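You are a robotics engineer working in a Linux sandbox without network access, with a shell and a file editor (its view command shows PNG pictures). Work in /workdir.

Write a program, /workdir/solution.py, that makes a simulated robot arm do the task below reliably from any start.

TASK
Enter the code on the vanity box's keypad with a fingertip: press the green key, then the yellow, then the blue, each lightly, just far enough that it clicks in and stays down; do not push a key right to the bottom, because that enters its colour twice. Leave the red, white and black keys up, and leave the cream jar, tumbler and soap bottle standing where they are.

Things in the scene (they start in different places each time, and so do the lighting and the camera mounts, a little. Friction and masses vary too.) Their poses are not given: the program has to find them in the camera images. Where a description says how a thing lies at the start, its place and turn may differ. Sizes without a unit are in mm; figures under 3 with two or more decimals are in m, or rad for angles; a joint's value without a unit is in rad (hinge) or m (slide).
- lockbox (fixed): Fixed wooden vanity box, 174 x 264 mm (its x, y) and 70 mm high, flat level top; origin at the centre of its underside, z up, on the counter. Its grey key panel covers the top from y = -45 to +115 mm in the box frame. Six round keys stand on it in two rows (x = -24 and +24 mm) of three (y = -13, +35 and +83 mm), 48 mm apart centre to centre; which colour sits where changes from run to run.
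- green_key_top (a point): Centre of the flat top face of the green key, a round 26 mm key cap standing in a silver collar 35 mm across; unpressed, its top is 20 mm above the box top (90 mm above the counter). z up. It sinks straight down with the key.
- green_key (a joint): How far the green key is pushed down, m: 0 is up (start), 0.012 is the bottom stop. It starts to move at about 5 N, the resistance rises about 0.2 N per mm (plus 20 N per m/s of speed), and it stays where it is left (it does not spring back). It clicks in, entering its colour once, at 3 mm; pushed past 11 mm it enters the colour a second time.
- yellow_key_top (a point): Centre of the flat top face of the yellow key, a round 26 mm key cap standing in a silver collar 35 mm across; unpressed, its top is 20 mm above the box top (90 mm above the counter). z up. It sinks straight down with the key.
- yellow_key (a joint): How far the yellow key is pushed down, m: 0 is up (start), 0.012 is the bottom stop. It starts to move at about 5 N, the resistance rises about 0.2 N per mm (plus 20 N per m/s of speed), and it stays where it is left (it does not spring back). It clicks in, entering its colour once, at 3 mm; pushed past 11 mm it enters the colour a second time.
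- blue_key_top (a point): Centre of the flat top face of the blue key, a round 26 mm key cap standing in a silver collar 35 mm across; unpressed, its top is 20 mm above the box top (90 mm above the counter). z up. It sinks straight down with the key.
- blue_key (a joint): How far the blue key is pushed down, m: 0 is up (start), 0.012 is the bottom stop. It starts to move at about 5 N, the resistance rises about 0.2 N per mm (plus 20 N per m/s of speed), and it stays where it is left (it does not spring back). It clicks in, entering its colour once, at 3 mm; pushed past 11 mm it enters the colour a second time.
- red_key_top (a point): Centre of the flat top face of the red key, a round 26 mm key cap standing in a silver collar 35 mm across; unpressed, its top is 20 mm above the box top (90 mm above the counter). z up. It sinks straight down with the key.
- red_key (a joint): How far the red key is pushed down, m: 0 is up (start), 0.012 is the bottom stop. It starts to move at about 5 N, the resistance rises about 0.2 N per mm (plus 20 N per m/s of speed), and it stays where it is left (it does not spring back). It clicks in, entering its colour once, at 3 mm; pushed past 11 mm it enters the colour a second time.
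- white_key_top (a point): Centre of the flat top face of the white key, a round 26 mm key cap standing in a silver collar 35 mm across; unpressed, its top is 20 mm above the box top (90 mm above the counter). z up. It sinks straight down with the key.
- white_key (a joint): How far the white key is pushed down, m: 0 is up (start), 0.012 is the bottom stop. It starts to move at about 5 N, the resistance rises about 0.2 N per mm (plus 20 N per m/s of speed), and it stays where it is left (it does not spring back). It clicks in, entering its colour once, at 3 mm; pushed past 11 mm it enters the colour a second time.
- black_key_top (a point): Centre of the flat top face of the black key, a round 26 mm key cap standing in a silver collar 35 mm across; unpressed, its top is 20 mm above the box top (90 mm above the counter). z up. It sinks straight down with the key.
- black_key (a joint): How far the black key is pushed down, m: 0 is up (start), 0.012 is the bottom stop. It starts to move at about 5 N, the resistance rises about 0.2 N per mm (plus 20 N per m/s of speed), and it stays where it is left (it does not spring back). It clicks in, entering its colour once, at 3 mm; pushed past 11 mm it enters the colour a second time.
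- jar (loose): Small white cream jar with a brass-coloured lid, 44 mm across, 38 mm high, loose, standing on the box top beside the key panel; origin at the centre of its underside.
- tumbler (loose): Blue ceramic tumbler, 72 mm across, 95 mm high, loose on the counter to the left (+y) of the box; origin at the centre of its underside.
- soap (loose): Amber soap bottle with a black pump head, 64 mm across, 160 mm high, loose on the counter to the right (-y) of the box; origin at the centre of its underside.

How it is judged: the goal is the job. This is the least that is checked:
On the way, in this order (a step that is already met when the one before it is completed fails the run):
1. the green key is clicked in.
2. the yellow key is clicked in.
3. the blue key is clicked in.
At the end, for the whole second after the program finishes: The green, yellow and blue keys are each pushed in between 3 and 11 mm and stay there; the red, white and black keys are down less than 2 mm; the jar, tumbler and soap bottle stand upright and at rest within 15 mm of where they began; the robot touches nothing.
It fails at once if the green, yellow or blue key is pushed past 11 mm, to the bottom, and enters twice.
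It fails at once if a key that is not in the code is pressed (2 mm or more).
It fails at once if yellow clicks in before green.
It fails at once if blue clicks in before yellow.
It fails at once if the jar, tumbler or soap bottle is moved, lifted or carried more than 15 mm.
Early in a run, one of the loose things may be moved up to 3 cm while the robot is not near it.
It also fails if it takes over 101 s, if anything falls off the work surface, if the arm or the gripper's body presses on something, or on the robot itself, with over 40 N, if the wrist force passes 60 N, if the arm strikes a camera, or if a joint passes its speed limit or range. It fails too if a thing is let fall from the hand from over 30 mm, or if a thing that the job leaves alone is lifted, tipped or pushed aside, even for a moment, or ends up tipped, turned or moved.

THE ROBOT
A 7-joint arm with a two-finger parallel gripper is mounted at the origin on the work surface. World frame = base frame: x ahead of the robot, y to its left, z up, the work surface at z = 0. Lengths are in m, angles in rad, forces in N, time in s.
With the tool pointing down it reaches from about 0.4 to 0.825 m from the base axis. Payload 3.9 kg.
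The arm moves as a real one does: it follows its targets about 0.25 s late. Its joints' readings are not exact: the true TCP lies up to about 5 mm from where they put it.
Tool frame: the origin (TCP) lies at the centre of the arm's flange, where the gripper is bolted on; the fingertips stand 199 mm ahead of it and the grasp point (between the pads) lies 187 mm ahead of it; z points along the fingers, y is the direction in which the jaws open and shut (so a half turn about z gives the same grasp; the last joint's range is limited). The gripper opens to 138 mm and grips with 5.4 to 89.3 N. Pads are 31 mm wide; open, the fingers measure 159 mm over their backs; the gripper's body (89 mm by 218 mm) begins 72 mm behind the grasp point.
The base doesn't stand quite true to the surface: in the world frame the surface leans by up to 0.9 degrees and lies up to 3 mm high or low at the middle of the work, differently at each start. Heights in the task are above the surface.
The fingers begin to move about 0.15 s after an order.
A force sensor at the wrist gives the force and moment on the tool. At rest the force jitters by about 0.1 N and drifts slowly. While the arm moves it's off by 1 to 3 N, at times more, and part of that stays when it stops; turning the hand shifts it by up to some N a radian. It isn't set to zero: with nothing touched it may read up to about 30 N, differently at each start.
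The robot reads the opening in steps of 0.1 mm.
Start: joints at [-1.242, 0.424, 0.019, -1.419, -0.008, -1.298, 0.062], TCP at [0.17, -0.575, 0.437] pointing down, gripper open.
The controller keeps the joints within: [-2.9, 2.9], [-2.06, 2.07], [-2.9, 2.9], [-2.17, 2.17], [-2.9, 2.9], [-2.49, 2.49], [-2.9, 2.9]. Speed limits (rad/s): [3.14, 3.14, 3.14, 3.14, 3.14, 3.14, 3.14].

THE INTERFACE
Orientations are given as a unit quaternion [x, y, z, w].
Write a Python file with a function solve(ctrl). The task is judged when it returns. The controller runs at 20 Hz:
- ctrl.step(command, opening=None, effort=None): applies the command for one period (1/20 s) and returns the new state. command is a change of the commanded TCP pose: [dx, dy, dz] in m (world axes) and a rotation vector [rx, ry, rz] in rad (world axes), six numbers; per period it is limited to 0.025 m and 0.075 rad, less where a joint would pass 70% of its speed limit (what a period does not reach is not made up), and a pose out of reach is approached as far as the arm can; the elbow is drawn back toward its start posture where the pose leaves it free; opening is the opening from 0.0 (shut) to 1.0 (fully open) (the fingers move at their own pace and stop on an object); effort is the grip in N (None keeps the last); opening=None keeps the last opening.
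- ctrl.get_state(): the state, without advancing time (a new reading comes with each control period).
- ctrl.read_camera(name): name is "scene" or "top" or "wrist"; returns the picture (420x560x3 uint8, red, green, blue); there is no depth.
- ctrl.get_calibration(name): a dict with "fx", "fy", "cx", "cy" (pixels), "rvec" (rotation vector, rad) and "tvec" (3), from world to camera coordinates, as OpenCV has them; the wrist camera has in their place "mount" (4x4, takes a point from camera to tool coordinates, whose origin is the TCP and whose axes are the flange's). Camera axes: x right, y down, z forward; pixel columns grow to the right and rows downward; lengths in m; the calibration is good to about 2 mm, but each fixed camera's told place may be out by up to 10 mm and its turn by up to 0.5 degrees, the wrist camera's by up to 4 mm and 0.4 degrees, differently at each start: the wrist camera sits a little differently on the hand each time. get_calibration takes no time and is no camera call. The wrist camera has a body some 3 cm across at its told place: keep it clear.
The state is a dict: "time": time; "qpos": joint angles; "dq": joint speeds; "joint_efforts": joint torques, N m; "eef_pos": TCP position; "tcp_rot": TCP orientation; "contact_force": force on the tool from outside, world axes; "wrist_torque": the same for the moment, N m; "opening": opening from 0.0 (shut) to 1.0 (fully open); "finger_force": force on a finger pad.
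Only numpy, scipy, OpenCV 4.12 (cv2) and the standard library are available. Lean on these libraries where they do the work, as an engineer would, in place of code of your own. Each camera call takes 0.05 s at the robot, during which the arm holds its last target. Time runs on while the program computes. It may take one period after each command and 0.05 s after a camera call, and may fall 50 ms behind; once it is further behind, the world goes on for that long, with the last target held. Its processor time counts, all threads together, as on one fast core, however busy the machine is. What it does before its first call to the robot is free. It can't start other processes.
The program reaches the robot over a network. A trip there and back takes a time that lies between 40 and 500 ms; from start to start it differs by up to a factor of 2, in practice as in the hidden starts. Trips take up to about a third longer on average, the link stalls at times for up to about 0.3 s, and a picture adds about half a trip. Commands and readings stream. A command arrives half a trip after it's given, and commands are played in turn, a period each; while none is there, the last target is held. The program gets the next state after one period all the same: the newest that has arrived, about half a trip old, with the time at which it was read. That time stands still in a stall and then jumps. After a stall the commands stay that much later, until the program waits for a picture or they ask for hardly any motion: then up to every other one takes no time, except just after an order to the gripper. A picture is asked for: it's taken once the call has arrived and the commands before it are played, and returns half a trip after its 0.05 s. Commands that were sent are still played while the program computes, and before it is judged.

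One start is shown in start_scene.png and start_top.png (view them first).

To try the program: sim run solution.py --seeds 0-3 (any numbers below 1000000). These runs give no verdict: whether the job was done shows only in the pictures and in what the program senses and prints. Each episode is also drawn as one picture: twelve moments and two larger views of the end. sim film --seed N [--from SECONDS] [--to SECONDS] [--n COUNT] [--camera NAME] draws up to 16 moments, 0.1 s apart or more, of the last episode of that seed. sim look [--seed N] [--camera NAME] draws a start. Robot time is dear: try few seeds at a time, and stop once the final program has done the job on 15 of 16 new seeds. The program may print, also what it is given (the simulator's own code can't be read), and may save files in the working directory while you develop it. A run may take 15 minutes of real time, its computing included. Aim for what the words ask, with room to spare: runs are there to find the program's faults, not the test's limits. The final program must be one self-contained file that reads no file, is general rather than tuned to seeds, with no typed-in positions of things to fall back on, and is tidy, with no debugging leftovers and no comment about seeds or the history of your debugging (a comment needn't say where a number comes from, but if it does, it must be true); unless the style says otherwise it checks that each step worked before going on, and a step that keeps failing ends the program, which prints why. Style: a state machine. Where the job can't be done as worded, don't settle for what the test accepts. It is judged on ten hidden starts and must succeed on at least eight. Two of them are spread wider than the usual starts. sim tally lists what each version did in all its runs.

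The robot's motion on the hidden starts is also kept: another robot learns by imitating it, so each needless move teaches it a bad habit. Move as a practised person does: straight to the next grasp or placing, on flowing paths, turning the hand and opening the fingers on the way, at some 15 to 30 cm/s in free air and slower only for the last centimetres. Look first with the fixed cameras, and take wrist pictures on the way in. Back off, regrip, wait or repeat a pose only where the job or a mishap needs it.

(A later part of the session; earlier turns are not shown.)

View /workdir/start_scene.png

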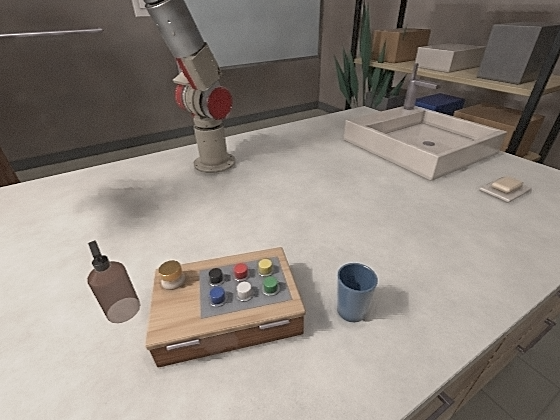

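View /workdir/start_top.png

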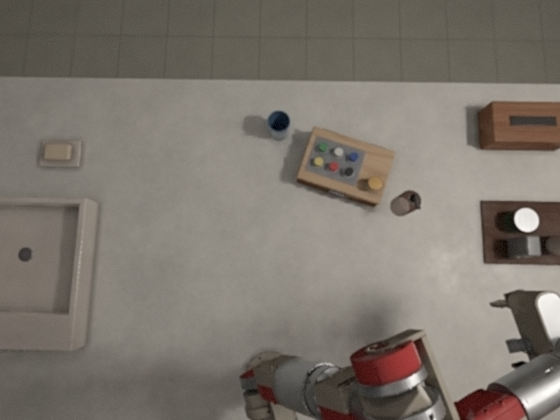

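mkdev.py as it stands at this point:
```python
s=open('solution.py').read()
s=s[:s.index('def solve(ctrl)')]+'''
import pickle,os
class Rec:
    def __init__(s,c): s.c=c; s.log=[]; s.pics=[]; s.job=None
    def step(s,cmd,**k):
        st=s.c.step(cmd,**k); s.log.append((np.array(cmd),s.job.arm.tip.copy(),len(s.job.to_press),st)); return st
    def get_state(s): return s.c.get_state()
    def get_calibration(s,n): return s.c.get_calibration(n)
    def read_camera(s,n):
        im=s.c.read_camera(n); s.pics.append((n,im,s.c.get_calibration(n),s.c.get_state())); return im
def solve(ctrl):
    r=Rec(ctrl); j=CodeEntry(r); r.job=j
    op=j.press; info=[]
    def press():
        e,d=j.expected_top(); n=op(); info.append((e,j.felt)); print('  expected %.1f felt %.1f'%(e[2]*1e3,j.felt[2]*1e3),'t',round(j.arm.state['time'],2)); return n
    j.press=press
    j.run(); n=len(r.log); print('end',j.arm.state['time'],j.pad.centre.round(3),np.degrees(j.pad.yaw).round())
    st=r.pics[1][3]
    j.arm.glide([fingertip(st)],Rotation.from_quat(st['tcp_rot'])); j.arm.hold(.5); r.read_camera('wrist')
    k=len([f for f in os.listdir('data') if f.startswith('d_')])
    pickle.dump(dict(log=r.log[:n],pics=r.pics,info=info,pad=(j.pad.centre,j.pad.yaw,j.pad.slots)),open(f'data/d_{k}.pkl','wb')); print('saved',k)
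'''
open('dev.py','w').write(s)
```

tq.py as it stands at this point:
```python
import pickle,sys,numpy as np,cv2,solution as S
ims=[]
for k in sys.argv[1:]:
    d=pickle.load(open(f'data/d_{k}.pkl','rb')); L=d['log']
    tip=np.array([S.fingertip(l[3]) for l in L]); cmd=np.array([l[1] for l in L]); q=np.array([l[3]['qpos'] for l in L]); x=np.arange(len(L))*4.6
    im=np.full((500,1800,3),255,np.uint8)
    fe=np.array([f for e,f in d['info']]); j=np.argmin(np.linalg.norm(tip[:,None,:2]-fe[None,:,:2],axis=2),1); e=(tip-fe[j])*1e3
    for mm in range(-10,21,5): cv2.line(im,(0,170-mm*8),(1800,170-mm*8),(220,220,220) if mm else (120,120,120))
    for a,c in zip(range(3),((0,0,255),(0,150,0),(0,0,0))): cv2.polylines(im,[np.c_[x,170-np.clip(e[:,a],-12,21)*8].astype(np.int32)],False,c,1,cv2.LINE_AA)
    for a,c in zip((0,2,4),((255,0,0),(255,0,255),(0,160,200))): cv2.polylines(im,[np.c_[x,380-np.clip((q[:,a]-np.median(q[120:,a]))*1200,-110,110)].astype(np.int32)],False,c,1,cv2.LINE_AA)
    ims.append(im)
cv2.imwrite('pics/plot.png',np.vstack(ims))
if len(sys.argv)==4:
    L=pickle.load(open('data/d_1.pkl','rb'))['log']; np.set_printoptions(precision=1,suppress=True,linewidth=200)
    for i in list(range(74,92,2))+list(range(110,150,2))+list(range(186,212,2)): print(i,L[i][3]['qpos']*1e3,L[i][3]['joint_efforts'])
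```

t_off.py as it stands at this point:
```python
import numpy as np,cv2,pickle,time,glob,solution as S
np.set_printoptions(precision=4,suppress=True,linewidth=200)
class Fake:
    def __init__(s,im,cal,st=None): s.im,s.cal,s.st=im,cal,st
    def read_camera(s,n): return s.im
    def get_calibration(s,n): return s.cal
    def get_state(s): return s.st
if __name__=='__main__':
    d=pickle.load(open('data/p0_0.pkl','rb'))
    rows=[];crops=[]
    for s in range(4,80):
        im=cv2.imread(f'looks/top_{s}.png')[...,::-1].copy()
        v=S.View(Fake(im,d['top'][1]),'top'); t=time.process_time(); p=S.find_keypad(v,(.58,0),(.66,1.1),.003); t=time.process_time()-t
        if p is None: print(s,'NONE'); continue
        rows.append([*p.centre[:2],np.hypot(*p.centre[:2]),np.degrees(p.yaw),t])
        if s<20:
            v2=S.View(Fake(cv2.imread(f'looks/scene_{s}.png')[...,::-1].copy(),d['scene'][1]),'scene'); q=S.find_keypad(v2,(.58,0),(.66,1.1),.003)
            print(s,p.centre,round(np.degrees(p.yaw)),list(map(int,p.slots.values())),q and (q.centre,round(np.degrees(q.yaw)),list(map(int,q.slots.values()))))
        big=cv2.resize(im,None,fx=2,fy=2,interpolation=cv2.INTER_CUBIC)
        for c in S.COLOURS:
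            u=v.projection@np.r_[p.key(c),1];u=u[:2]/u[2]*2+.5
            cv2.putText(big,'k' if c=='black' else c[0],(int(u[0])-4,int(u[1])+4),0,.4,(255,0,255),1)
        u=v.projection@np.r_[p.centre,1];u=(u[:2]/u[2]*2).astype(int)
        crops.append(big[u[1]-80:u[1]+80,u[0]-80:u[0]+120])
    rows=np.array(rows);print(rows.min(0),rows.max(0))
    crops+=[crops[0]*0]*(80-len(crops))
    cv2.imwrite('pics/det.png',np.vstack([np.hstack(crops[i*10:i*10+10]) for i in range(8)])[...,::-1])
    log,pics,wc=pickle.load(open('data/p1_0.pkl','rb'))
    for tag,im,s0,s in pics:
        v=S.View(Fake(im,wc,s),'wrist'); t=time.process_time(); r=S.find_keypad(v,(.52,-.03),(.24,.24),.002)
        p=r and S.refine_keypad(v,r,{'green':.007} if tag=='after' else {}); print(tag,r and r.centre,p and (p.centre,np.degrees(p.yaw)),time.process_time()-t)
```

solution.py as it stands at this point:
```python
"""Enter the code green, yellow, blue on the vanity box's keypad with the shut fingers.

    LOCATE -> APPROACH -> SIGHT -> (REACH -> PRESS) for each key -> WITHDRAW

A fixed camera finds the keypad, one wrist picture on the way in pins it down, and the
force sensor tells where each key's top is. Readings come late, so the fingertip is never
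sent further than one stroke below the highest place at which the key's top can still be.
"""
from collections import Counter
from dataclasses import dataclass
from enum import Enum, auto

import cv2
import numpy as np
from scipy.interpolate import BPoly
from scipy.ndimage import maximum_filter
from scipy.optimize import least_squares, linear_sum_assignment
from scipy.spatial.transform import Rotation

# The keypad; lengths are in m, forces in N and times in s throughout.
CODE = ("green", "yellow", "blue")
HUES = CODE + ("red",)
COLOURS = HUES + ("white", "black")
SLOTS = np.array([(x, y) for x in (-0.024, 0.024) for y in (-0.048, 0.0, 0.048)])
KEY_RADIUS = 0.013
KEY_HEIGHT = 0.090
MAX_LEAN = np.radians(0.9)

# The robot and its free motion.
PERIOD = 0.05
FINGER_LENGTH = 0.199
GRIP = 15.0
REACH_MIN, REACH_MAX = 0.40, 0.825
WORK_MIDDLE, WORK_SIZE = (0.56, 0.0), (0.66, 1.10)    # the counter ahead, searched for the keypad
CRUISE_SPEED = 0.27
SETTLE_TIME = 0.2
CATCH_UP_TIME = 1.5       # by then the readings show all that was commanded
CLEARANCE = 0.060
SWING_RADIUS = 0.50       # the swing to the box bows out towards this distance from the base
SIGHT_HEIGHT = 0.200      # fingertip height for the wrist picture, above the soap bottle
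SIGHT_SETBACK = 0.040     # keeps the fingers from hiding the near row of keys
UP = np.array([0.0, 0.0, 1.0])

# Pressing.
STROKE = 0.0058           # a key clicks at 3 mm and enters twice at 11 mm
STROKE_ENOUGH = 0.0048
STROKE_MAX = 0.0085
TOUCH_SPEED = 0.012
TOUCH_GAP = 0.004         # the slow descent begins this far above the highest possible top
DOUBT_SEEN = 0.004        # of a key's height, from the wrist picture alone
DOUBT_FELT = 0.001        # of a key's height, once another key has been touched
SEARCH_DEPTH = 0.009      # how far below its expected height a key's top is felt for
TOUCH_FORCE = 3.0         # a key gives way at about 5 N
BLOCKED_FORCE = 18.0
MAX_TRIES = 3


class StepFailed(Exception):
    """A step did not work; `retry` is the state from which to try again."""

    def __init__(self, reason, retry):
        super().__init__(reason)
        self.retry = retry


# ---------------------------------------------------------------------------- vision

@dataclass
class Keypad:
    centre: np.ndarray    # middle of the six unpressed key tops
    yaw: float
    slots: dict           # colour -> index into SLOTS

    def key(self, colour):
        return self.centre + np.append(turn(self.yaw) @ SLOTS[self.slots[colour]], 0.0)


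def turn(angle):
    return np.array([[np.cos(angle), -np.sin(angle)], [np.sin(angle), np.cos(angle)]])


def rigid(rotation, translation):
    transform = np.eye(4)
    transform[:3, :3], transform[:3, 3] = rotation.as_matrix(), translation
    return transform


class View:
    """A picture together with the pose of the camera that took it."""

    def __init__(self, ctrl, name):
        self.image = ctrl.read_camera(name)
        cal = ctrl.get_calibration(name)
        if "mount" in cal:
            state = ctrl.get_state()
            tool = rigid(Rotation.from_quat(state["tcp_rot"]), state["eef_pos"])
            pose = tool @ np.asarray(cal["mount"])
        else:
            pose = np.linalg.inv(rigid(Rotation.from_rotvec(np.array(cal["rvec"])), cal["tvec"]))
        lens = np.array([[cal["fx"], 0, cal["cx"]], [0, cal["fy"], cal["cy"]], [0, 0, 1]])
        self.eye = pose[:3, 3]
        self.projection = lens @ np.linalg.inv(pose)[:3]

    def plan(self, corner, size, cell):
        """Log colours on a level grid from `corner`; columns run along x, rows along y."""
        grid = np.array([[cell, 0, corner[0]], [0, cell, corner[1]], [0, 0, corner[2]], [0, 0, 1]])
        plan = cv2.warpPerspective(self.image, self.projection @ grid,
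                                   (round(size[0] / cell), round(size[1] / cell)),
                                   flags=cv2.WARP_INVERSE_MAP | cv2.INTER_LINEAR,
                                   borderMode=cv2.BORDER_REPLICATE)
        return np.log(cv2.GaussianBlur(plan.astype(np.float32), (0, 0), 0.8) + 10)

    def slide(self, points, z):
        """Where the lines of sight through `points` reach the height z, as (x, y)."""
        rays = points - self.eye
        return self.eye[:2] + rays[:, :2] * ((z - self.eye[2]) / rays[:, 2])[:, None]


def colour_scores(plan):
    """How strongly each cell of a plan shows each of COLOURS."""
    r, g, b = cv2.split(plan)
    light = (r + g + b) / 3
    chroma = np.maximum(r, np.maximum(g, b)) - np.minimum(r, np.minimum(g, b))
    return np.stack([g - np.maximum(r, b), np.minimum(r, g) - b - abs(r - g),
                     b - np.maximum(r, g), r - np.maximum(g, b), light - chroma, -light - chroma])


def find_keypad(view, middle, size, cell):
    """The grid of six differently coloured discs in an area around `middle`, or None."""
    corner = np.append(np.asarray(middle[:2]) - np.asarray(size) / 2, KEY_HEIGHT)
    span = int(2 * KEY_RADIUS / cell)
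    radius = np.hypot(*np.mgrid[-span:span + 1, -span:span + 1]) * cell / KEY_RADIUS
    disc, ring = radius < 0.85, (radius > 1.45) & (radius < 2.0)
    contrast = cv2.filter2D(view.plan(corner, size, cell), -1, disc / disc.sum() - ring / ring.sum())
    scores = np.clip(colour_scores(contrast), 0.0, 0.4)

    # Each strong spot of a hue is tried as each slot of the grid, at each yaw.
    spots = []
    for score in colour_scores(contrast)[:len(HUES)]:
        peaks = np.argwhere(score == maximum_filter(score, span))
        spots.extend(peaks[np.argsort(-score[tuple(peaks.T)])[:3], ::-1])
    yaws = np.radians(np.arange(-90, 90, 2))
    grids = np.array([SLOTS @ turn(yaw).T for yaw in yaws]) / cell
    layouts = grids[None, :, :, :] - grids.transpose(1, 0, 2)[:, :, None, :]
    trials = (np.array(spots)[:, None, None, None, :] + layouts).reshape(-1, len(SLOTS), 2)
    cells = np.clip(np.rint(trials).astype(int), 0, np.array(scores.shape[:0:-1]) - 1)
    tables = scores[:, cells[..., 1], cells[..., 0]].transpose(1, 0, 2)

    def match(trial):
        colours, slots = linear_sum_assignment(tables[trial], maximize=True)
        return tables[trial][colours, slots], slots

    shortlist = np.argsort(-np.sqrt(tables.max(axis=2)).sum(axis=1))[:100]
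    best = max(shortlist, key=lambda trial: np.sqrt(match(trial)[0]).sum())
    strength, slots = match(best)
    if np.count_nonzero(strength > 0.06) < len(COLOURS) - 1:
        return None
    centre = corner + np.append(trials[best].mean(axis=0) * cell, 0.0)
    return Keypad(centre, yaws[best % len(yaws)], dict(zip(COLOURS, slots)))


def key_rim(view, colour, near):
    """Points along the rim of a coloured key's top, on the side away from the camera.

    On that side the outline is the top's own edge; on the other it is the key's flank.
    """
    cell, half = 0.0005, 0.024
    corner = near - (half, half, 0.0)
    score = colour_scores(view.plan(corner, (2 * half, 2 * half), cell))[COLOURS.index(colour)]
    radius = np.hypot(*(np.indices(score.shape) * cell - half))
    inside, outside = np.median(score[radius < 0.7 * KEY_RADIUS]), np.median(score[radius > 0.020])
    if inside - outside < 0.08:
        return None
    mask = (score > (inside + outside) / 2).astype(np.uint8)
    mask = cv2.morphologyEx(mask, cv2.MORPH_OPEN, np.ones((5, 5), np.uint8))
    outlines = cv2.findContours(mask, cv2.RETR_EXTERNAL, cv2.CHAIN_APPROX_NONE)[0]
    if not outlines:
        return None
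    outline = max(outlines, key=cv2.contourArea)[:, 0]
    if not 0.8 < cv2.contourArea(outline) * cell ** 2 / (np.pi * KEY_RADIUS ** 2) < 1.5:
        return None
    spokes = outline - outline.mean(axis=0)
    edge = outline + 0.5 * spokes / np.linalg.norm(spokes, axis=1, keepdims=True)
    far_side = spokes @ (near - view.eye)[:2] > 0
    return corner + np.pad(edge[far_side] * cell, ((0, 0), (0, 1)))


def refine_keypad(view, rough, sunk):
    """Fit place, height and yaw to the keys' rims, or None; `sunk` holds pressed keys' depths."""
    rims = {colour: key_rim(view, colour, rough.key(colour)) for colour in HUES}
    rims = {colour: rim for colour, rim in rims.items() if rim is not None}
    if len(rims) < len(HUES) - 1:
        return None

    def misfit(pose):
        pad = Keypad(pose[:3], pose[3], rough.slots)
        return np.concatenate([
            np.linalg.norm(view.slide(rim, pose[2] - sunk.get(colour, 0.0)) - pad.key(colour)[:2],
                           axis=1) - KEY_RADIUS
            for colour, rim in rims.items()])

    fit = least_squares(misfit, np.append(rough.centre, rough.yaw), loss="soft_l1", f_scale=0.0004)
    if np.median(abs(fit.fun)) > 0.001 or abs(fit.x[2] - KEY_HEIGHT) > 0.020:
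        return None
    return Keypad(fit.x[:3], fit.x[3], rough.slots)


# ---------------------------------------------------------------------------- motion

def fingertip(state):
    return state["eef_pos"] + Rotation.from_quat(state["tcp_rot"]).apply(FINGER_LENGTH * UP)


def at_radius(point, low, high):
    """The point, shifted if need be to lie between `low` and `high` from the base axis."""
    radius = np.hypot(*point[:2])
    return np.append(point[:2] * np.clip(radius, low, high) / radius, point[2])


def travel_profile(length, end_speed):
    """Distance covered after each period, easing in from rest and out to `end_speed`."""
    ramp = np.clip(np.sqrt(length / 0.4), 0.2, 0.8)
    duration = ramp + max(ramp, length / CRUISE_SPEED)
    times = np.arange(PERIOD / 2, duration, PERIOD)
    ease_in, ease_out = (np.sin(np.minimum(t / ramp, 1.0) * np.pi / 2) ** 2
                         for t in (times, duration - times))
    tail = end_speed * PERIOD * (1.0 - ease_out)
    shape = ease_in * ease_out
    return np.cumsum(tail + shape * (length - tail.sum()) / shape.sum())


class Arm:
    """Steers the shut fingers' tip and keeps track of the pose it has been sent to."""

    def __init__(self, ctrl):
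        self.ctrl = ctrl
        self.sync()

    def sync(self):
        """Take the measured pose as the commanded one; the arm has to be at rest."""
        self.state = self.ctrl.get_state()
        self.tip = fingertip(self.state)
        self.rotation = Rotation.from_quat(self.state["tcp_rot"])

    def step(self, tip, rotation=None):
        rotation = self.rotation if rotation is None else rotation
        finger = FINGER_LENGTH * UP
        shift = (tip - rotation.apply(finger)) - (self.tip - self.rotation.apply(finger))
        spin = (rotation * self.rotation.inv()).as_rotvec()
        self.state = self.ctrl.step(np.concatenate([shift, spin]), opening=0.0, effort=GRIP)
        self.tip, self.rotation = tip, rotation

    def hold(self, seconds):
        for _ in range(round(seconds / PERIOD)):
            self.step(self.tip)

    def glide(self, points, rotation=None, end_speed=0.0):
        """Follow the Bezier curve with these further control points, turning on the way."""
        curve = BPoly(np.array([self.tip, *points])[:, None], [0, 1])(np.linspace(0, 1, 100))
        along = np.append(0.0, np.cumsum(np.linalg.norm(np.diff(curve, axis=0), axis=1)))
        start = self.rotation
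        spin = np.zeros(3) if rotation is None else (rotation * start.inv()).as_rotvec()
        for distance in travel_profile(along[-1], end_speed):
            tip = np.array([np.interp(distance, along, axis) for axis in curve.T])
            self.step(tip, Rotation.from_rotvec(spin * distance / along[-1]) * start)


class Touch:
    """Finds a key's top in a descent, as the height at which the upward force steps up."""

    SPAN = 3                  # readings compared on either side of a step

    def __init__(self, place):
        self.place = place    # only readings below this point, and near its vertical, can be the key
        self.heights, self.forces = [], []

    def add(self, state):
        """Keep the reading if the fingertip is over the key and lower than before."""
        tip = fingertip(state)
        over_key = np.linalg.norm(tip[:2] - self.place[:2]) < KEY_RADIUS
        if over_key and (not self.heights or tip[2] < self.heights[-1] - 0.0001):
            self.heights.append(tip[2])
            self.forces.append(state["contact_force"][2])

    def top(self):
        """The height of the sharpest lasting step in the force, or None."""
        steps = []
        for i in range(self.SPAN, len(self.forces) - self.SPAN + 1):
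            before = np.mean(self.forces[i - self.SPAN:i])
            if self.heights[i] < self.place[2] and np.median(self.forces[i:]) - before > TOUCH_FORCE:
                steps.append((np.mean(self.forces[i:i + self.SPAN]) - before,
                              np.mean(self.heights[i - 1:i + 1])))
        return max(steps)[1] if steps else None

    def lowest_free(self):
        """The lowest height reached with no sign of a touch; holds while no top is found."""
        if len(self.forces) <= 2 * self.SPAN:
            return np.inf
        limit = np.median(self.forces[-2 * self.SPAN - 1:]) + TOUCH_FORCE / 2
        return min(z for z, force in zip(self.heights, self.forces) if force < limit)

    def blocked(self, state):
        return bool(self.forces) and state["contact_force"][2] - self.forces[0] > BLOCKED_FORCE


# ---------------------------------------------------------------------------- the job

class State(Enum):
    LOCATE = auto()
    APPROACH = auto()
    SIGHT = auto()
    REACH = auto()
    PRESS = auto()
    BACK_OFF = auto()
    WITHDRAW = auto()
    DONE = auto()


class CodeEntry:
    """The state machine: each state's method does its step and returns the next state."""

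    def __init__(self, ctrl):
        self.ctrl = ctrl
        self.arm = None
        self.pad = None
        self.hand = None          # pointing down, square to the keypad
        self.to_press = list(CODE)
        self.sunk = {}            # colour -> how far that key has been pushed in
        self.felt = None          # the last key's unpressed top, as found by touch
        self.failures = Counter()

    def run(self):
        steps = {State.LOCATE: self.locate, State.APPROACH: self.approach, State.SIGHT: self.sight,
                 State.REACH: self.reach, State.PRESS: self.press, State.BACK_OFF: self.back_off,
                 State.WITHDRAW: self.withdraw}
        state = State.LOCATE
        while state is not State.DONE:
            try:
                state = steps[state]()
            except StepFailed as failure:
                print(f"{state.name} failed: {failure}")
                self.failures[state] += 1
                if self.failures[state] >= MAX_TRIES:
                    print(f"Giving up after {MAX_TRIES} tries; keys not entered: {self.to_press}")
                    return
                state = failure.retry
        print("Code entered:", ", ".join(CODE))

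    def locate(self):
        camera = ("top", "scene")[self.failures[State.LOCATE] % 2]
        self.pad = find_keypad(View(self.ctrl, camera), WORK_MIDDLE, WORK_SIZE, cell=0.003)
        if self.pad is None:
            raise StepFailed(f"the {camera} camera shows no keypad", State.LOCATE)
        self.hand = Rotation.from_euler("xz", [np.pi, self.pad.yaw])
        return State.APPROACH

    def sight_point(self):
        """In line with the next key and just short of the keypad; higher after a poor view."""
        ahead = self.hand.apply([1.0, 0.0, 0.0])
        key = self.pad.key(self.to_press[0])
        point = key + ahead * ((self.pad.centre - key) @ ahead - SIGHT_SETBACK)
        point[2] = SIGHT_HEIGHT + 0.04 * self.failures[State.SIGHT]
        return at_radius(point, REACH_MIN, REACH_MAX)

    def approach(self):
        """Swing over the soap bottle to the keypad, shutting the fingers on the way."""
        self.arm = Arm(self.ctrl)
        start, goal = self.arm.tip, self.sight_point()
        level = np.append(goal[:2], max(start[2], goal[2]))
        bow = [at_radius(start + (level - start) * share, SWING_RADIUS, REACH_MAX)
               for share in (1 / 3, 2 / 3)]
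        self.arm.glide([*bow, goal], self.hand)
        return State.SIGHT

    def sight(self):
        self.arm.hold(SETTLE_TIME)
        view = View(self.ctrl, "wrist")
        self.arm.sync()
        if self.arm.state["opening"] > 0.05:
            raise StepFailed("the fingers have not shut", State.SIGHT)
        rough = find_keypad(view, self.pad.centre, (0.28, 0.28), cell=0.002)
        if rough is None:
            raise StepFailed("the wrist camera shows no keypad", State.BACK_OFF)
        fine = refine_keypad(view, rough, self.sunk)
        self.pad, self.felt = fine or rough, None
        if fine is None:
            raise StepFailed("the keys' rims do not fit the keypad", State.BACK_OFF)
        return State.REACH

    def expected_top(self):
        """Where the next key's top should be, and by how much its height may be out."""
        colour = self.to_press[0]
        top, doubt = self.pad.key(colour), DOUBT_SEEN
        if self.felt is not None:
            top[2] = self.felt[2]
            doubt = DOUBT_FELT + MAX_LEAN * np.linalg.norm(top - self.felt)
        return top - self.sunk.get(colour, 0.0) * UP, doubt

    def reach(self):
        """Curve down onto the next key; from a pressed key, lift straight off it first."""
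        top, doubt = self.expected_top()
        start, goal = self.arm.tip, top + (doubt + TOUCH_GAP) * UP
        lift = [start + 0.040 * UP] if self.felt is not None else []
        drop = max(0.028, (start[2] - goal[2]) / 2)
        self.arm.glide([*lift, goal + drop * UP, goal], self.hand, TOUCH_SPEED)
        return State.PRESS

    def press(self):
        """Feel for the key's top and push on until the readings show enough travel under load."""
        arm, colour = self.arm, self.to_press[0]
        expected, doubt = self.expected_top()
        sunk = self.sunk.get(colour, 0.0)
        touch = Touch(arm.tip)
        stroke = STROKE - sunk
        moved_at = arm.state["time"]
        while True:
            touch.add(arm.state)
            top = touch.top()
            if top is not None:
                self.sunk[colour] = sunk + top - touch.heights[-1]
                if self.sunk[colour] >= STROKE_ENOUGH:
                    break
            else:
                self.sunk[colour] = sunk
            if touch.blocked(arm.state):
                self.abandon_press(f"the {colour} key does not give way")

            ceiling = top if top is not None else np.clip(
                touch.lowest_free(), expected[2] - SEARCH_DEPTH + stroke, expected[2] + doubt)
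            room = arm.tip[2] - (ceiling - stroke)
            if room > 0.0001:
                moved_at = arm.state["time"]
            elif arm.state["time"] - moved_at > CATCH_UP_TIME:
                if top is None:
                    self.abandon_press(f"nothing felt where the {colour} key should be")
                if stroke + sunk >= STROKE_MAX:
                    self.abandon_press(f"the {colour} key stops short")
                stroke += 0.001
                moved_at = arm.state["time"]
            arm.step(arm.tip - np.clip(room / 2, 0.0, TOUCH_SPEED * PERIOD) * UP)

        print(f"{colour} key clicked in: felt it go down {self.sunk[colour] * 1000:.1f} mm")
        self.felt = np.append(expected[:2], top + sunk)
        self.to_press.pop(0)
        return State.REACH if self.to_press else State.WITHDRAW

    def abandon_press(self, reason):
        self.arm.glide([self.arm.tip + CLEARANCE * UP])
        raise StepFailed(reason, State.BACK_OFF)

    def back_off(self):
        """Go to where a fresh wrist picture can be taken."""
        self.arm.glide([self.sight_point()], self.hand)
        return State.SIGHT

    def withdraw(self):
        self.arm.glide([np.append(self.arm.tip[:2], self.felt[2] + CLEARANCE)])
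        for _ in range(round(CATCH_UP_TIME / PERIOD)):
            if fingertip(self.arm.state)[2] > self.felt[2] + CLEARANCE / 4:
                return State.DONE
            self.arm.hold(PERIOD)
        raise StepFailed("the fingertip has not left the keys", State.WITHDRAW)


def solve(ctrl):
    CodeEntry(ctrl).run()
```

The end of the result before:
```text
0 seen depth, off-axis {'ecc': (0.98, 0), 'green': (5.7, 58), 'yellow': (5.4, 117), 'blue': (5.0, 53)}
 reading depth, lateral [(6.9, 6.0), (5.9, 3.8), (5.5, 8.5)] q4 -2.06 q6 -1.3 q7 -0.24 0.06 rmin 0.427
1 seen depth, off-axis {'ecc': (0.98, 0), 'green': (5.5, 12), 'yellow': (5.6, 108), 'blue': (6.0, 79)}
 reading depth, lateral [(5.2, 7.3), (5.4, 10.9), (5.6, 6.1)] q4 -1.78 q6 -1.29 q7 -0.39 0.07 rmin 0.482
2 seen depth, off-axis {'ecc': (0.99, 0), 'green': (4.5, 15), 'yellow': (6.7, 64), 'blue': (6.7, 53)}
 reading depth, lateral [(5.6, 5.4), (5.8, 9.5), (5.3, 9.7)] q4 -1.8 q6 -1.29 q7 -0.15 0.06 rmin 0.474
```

```bash
cd /workdir; python3 - <<'E'
s=open('solution.py').read()
a=s.index('    def reach(self):'); b=s.index('    def abandon_press')
s=s[:a]+'''    def reach(self):
        """Curve down onto the next key; from a pressed key, lift straight off it first."""
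        top, doubt = self.expected_top()
        start, goal = self.arm.tip, top + (doubt + TOUCH_GAP) * UP
        if self.felt is None:
            via = [goal + (start - goal) @ UP * share * UP for share in (0.7, 0.3)]
        else:
            via = [start + 0.018 * UP, start + 0.042 * UP, goal + 0.028 * UP, goal + 0.010 * UP]
        self.arm.glide([*via, goal], self.hand, TOUCH_SPEED)
        return State.PRESS

    def press(self):
        """Feel for the key's top and push on until the readings show enough travel under load."""
        arm, colour = self.arm, self.to_press[0]
        expected, doubt = self.expected_top()
        head_start = self.sunk.get(colour, 0.0)
        touch = Touch(arm.tip)
        moved_at = arm.state["time"]
        while True:
            touch.add(arm.state)
            top = touch.top()
            self.sunk[colour] = head_start + (0.0 if top is None else top - touch.heights[-1])
            if self.sunk[colour] >= STROKE_ENOUGH:
                break
            if touch.blocked(arm.state):
                self.abandon_press(f"the {colour} key does not give way")

            if top is None:
                highest = min(expected[2] + doubt, touch.lowest_free()) + head_start
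                floor = max(highest - STROKE_MAX, expected[2] - doubt - SEARCH_DEPTH)
            else:
                highest = top + head_start
                floor = highest - STROKE_MAX
            speed = np.clip((arm.tip[2] - (highest - STROKE)) / EASE_TIME, CREEP_SPEED, TOUCH_SPEED)
            descent = np.clip(arm.tip[2] - floor, 0.0, speed * PERIOD)
            if descent > 1e-6:
                moved_at = arm.state["time"]
            elif arm.state["time"] - moved_at > CATCH_UP_TIME:
                self.abandon_press(f"the {colour} key was not felt to go in far enough")
            arm.step(arm.tip - descent * UP)

        print(f"{colour} key clicked in: felt it go down at least {self.sunk[colour] * 1000:.1f} mm")
        self.felt = np.append(expected[:2], top + head_start)
        self.to_press.pop(0)
        return State.REACH if self.to_press else State.WITHDRAW

'''+s[b:]
a=s.index('# Pressing.'); b=s.index('MAX_TRIES =')
s=s[:a]+'''# Pressing: a key gives way at about 5 N, clicks at 3 mm and enters twice at 11 mm.
STROKE = 0.0055           # beyond this depth the target only creeps on
STROKE_MAX = 0.0080       # and here it stops
STROKE_ENOUGH = 0.0046    # measured travel under load that ends a press
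TOUCH_SPEED = 0.012
CREEP_SPEED = 0.0015
EASE_TIME = 0.2
TOUCH_GAP = 0.004         # the slow descent begins this far above the highest possible top
SEARCH_DEPTH = 0.005      # and ends, if nothing is felt, this far below the lowest
DOUBT_SEEN = 0.004        # of a key's height, from the wrist picture alone
DOUBT_FELT = 0.001        # of a key's height, once another key has been touched
TOUCH_FORCE = 3.0
BLOCKED_FORCE = 18.0

'''+s[b:]
s=s.replace("np.sqrt(length / 0.4)","np.sqrt(length / 0.3)")
s=s.replace("self.place[:2]) < KEY_RADIUS","self.place[:2]) < 1.5 * KEY_RADIUS")
s=s.replace("SETTLE_TIME = 0.2\n","SETTLE_TIME = 0.25\n")
s=s.replace("""force sensor tells where each key's top is. Readings come late, so the fingertip is never
sent further than one stroke below the highest place at which the key's top can still be.""","""force sensor tells where each key's top is. Readings come late, so the fingertip is never
sent further than a safe stroke below the highest place at which the key's top can still be.""")
open('solution.py','w').write(s)
E
python3 mkdev.py; sim run dev.py --seeds 100-103; python3 ana.py 3 4 5 6; cp pics/plot.png pics/plot1.png; python3 tq.py 3 4 5 6
```

View /workdir/pics/plot1.png

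View /workdir/pics/plot.png

```text
seed 100: ran (20.99 s, 0.06 s of it while the program computed)
  peaks (forces smoothed over 0.04 s; joint_speed as a share of its limit): {'wrist_N': 6.96, 'joint_speed': 0.16}
  printed:
    green key clicked in: felt it go down at least 4.7 mm
      expected 87.9 felt 90.0 t 8.46
    yellow key clicked in: felt it go down at least 4.8 mm
      expected 90.0 felt 90.1 t 12.12
    blue key clicked in: felt it go down at least 4.7 mm
      expected 90.1 felt 90.2 t 16.0
    Code entered: green, yellow, blue
    end 17.1 [0.489 0.152 0.088] -4.0
    saved 5
seed 101: ran (23.5 s, 0.16 s of it while the program computed)
  peaks (forces smoothed over 0.04 s; joint_speed as a share of its limit): {'wrist_N': 6.69, 'joint_speed': 0.16}
  printed:
    green key clicked in: felt it go down at least 4.7 mm
      expected 90.1 felt 89.2 t 8.95
    yellow key clicked in: felt it go down at least 4.8 mm
      expected 89.2 felt 89.8 t 13.91
    blue key clicked in: felt it go down at least 4.7 mm
      expected 89.8 felt 89.9 t 18.29
    Code entered: green, yellow, blue
    end 19.5083 [0.53  0.026 0.09 ] -6.0
    saved 6
seed 102: ran (20.57 s, 0.05 s of it while the program computed)
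  peaks (forces smoothed over 0.04 s; joint_speed as a share of its limit): {'wrist_N': 7.85, 'joint_speed': 0.15}
  printed:
    green key clicked in: felt it go down at least 4.7 mm
      expected 86.4 felt 89.8 t 7.88
    yellow key clicked in: felt it go down at least 4.7 mm
      expected 89.8 felt 90.6 t 12.33
    blue key clicked in: felt it go down at least 4.6 mm
      expected 90.6 felt 90.0 t 15.88
    Code entered: green, yellow, blue
    end 16.9333 [0.538 0.142 0.086] -5.0
    saved 3
seed 103: ran (20.9 s, 0.05 s of it while the program computed)
  peaks (forces smoothed over 0.04 s; joint_speed as a share of its limit): {'wrist_N': 7.77, 'joint_speed': 0.17}
  printed:
    green key clicked in: felt it go down at least 4.7 mm
      expected 87.6 felt 89.0 t 8.2
    yellow key clicked in: felt it go down at least 4.7 mm
      expected 89.0 felt 89.0 t 12.45
    blue key clicked in: felt it go down at least 4.7 mm
      expected 89.0 felt 88.9 t 16.25
    Code entered: green, yellow, blue
    end 17.3333 [ 0.567 -0.039  0.088] 12.0
    saved 4
seed 100 drawn, picture: /workdir/pics/film_10_100.png
seed 101 drawn, picture: /workdir/pics/film_10_101.png
seed 102 drawn, picture: /workdir/pics/film_10_102.png
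seed 103 drawn, picture: /workdir/pics/film_10_103.png
4 run
3 seen depth, off-axis {'ecc': (0.98, 0), 'green': (6.3, 60), 'yellow': (5.5, 97), 'blue': (4.5, 12)}
 reading depth, lateral [(6.4, 5.4), (5.6, 8.8), (5.4, 7.9)] q4 -1.87 q6 -1.3 q7 0.06 0.51 rmin 0.455
4 seen depth, off-axis {'ecc': (0.98, 0), 'green': (7.3, 13), 'yellow': (5.5, 108), 'blue': (6.4, 56)}
 reading depth, lateral [(6.3, 7.0), (5.5, 9.7), (5.5, 8.6)] q4 -1.82 q6 -1.29 q7 -0.28 0.06 rmin 0.47
5 seen depth, off-axis {'ecc': (0.98, 0), 'green': (6.5, 61), 'yellow': (5.8, 97), 'blue': (4.7, 78)}
 reading depth, lateral [(6.8, 6.3), (5.6, 5.1), (5.5, 10.4)] q4 -1.95 q6 -1.29 q7 0.06 0.59 rmin 0.439
6 seen depth, off-axis {'ecc': (0.98, 0), 'green': (7.2, 51), 'yellow': (5.3, 105), 'blue': (4.9, 9)}
 reading depth, lateral [(5.8, 4.9), (5.7, 9.4), (5.7, 9.3)] q4 -1.9 q6 -1.29 q7 0.04 0.3 rmin 0.461
```

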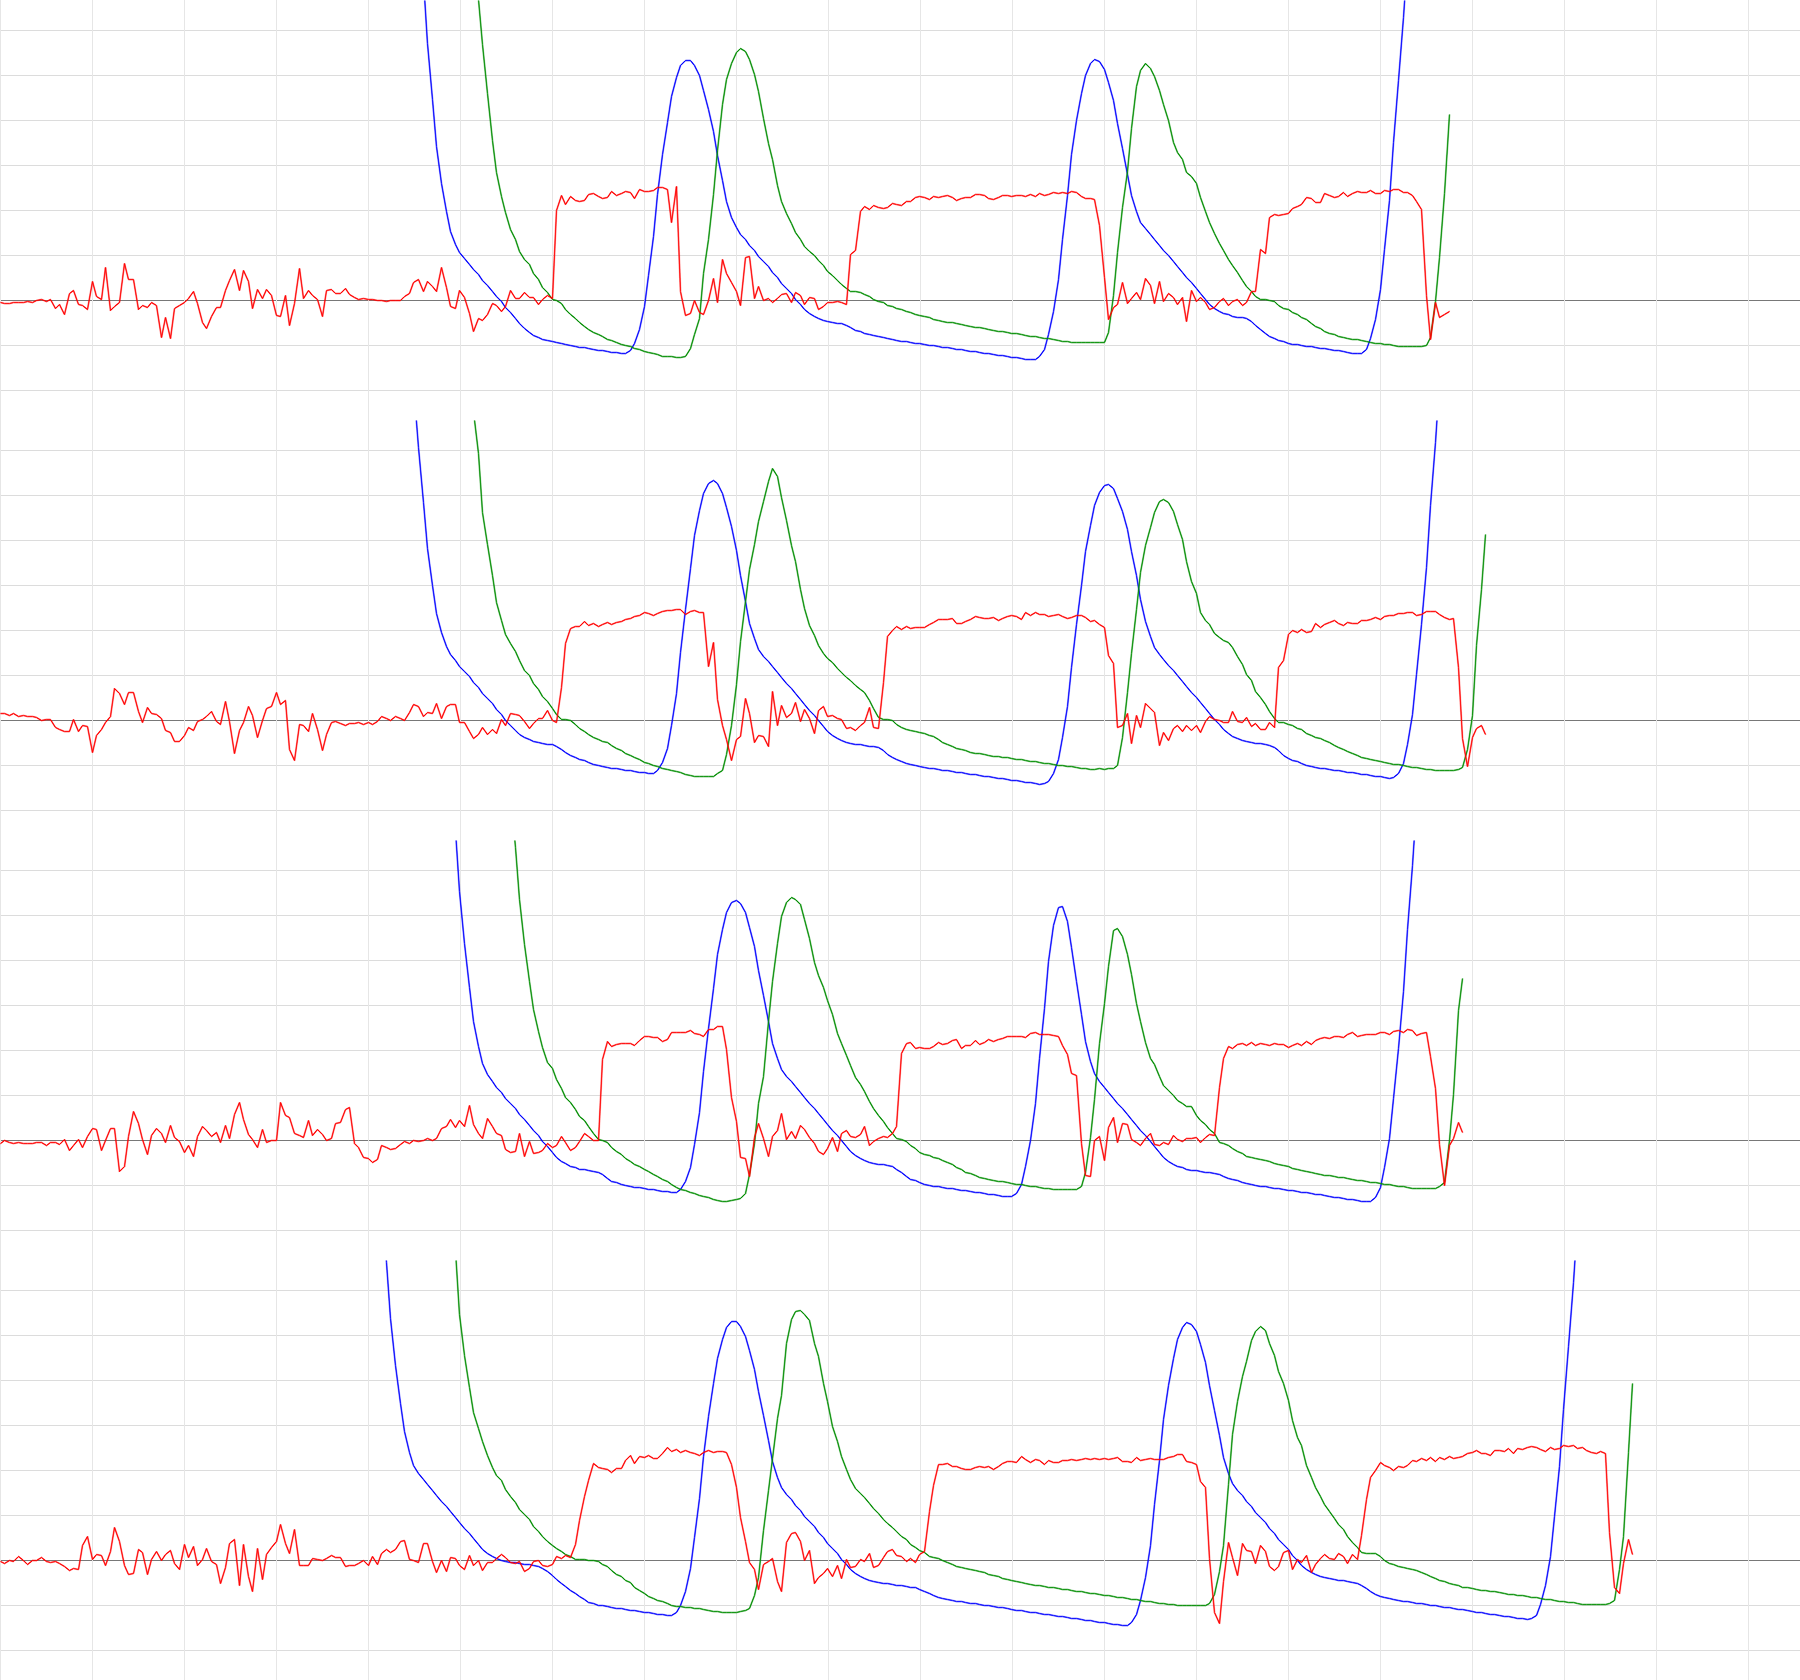

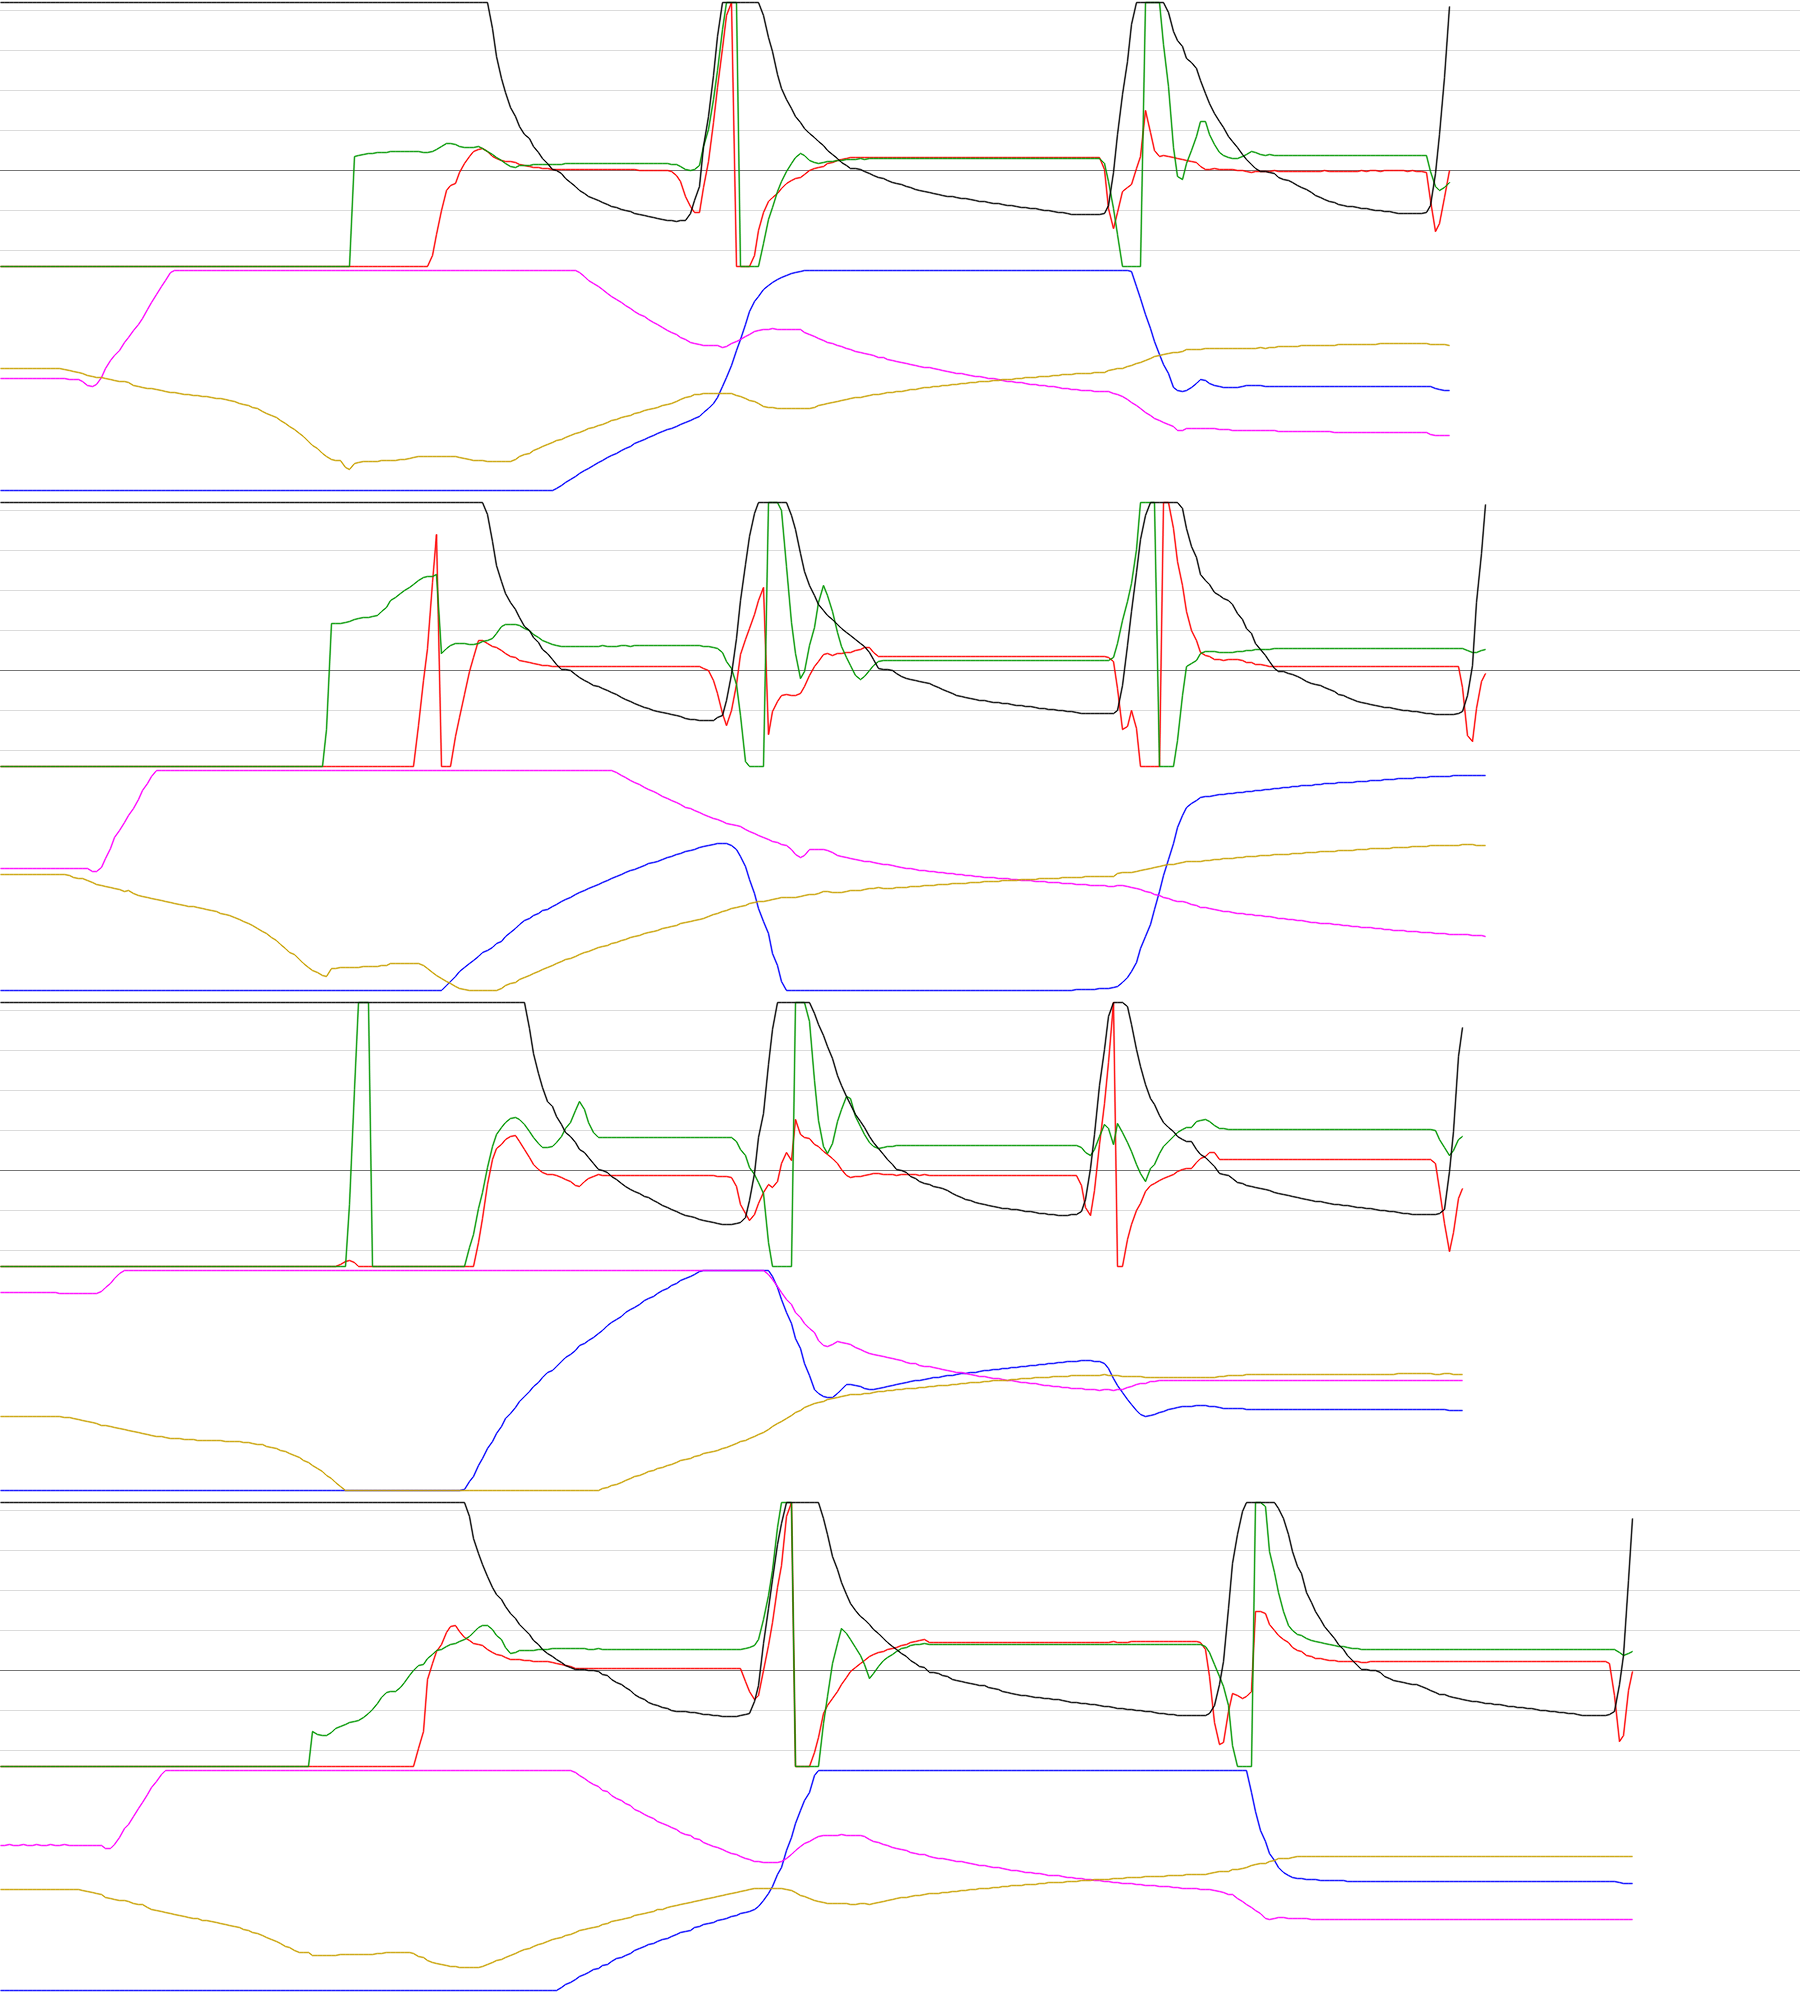

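```bash
cd /workdir; sed -i 's/^STROKE = 0.0055 /STROKE = 0.0053 /; s/^STROKE_MAX = 0.0080 /STROKE_MAX = 0.0090 /; s/^CREEP_SPEED = 0.0015/CREEP_SPEED = 0.002/' solution.py
cat > marg.py <<'E'
import pickle,glob,numpy as np,cv2,solution as S
from t_off import Fake
np.set_printoptions(precision=1,suppress=True,linewidth=200)
rng=np.random.default_rng(0); bog=[];tru=[];spd=[]
D=[pickle.load(open(f,'rb')) for f in sorted(glob.glob('data/d_*.pkl'))]
for d in D:
    for n,(e,fe) in enumerate(d['info']):
        T=S.Touch(fe+[0,0,.012])
        for c,tip,k,s in d['log']:
            if k==3-n and (n==0 or True):
                p=S.fingertip(s)
                if p[2]<fe[2]+.03: T.add(s)
        h=np.array(T.heights);f=np.array(T.forces); m=h>fe[2]+.0007; ff=f[m];hh=h[m]
        b=[np.median(ff[i:j])-ff[i-3:i].mean() for i in range(3,len(ff)-2) for j in range(i+3,len(ff)+1) if hh[i]<fe[2]+.012]
        bog.append(max(b)); tru.append(np.median(f[h<fe[2]-.0003][:3])-ff[-3:].mean())
print('false steps',np.sort(bog)[::-1]); print('true steps',np.sort(tru))
def variants(im):
    im=im.astype(float)
    for name,x in (('dim',im*.45),('bright',im*1.6),('veil',im*.8+70),('warm',im*[1.2,1,.7]),('cool',im*[.75,1,1.2]),('noise',im+rng.normal(0,8,im.shape))):
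        yield name,np.clip(x,0,255).astype(np.uint8)
for d in D:
    pad=S.Keypad(*d['pad']); out=[]
    for name,im in variants(d['pics'][1][1]):
        v=S.View(Fake(im,*d['pics'][1][2:]),'wrist'); r=S.find_keypad(v,pad.centre+[.02,-.02,0],(.28,.28),.002); p=r and S.refine_keypad(v,r,{})
        out.append((name,p and round(float(max(np.linalg.norm(p.key(c)-pad.key(c)) for c in S.COLOURS))*1e3,1)))
    print(out)
cal=pickle.load(open('data/p0_0.pkl','rb'))['top'][1]; bad={}
for s in range(4,80):
    im=cv2.imread(f'looks/top_{s}.png')[...,::-1].copy(); ref=S.find_keypad(S.View(Fake(im,cal),'top'),S.WORK_MIDDLE,S.WORK_SIZE,.003)
    for name,x in variants(im):
        p=S.find_keypad(S.View(Fake(x,cal),'top'),S.WORK_MIDDLE,S.WORK_SIZE,.003)
        if p is None or np.linalg.norm(p.key('green')-ref.key('green'))>.01: bad.setdefault(name,[]).append((s,'none' if p is None else 'wrong'))
print(bad)
E
python3 marg.py
```

```text
false steps [0.9 0.8 0.8 0.7 0.7 0.7 0.6 0.6 0.5 0.5 0.5 0.5 0.4 0.4 0.4 0.3 0.3 0.3 0.3 0.3 0.2]
true steps [4.3 4.7 4.9 4.9 5.  5.  5.  5.  5.1 5.1 5.1 5.2 5.3 5.3 5.3 5.4 5.4 5.5 5.5 5.7 5.8]
[('dim', 0.1), ('bright', 0.7), ('veil', 0.3), ('warm', 0.1), ('cool', 1.5), ('noise', 1.2)]
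[('dim', 0.2), ('bright', 0.5), ('veil', 0.5), ('warm', 0.3), ('cool', 0.3), ('noise', 0.3)]
[('dim', 0.3), ('bright', 0.7), ('veil', 0.8), ('warm', 0.3), ('cool', 0.6), ('noise', 0.6)]
[('dim', 0.2), ('bright', 1.1), ('veil', 1.0), ('warm', 0.3), ('cool', 0.6), ('noise', 0.7)]
[('dim', 0.3), ('bright', 0.9), ('veil', 0.6), ('warm', 0.4), ('cool', 0.7), ('noise', 0.7)]
[('dim', 0.2), ('bright', 0.5), ('veil', 0.3), ('warm', 0.2), ('cool', 0.6), ('noise', 0.2)]
[('dim', 0.5), ('bright', 0.3), ('veil', 0.4), ('warm', 0.4), ('cool', 1.2), ('noise', 1.0)]
{'veil': [(41, 'none')]}
```

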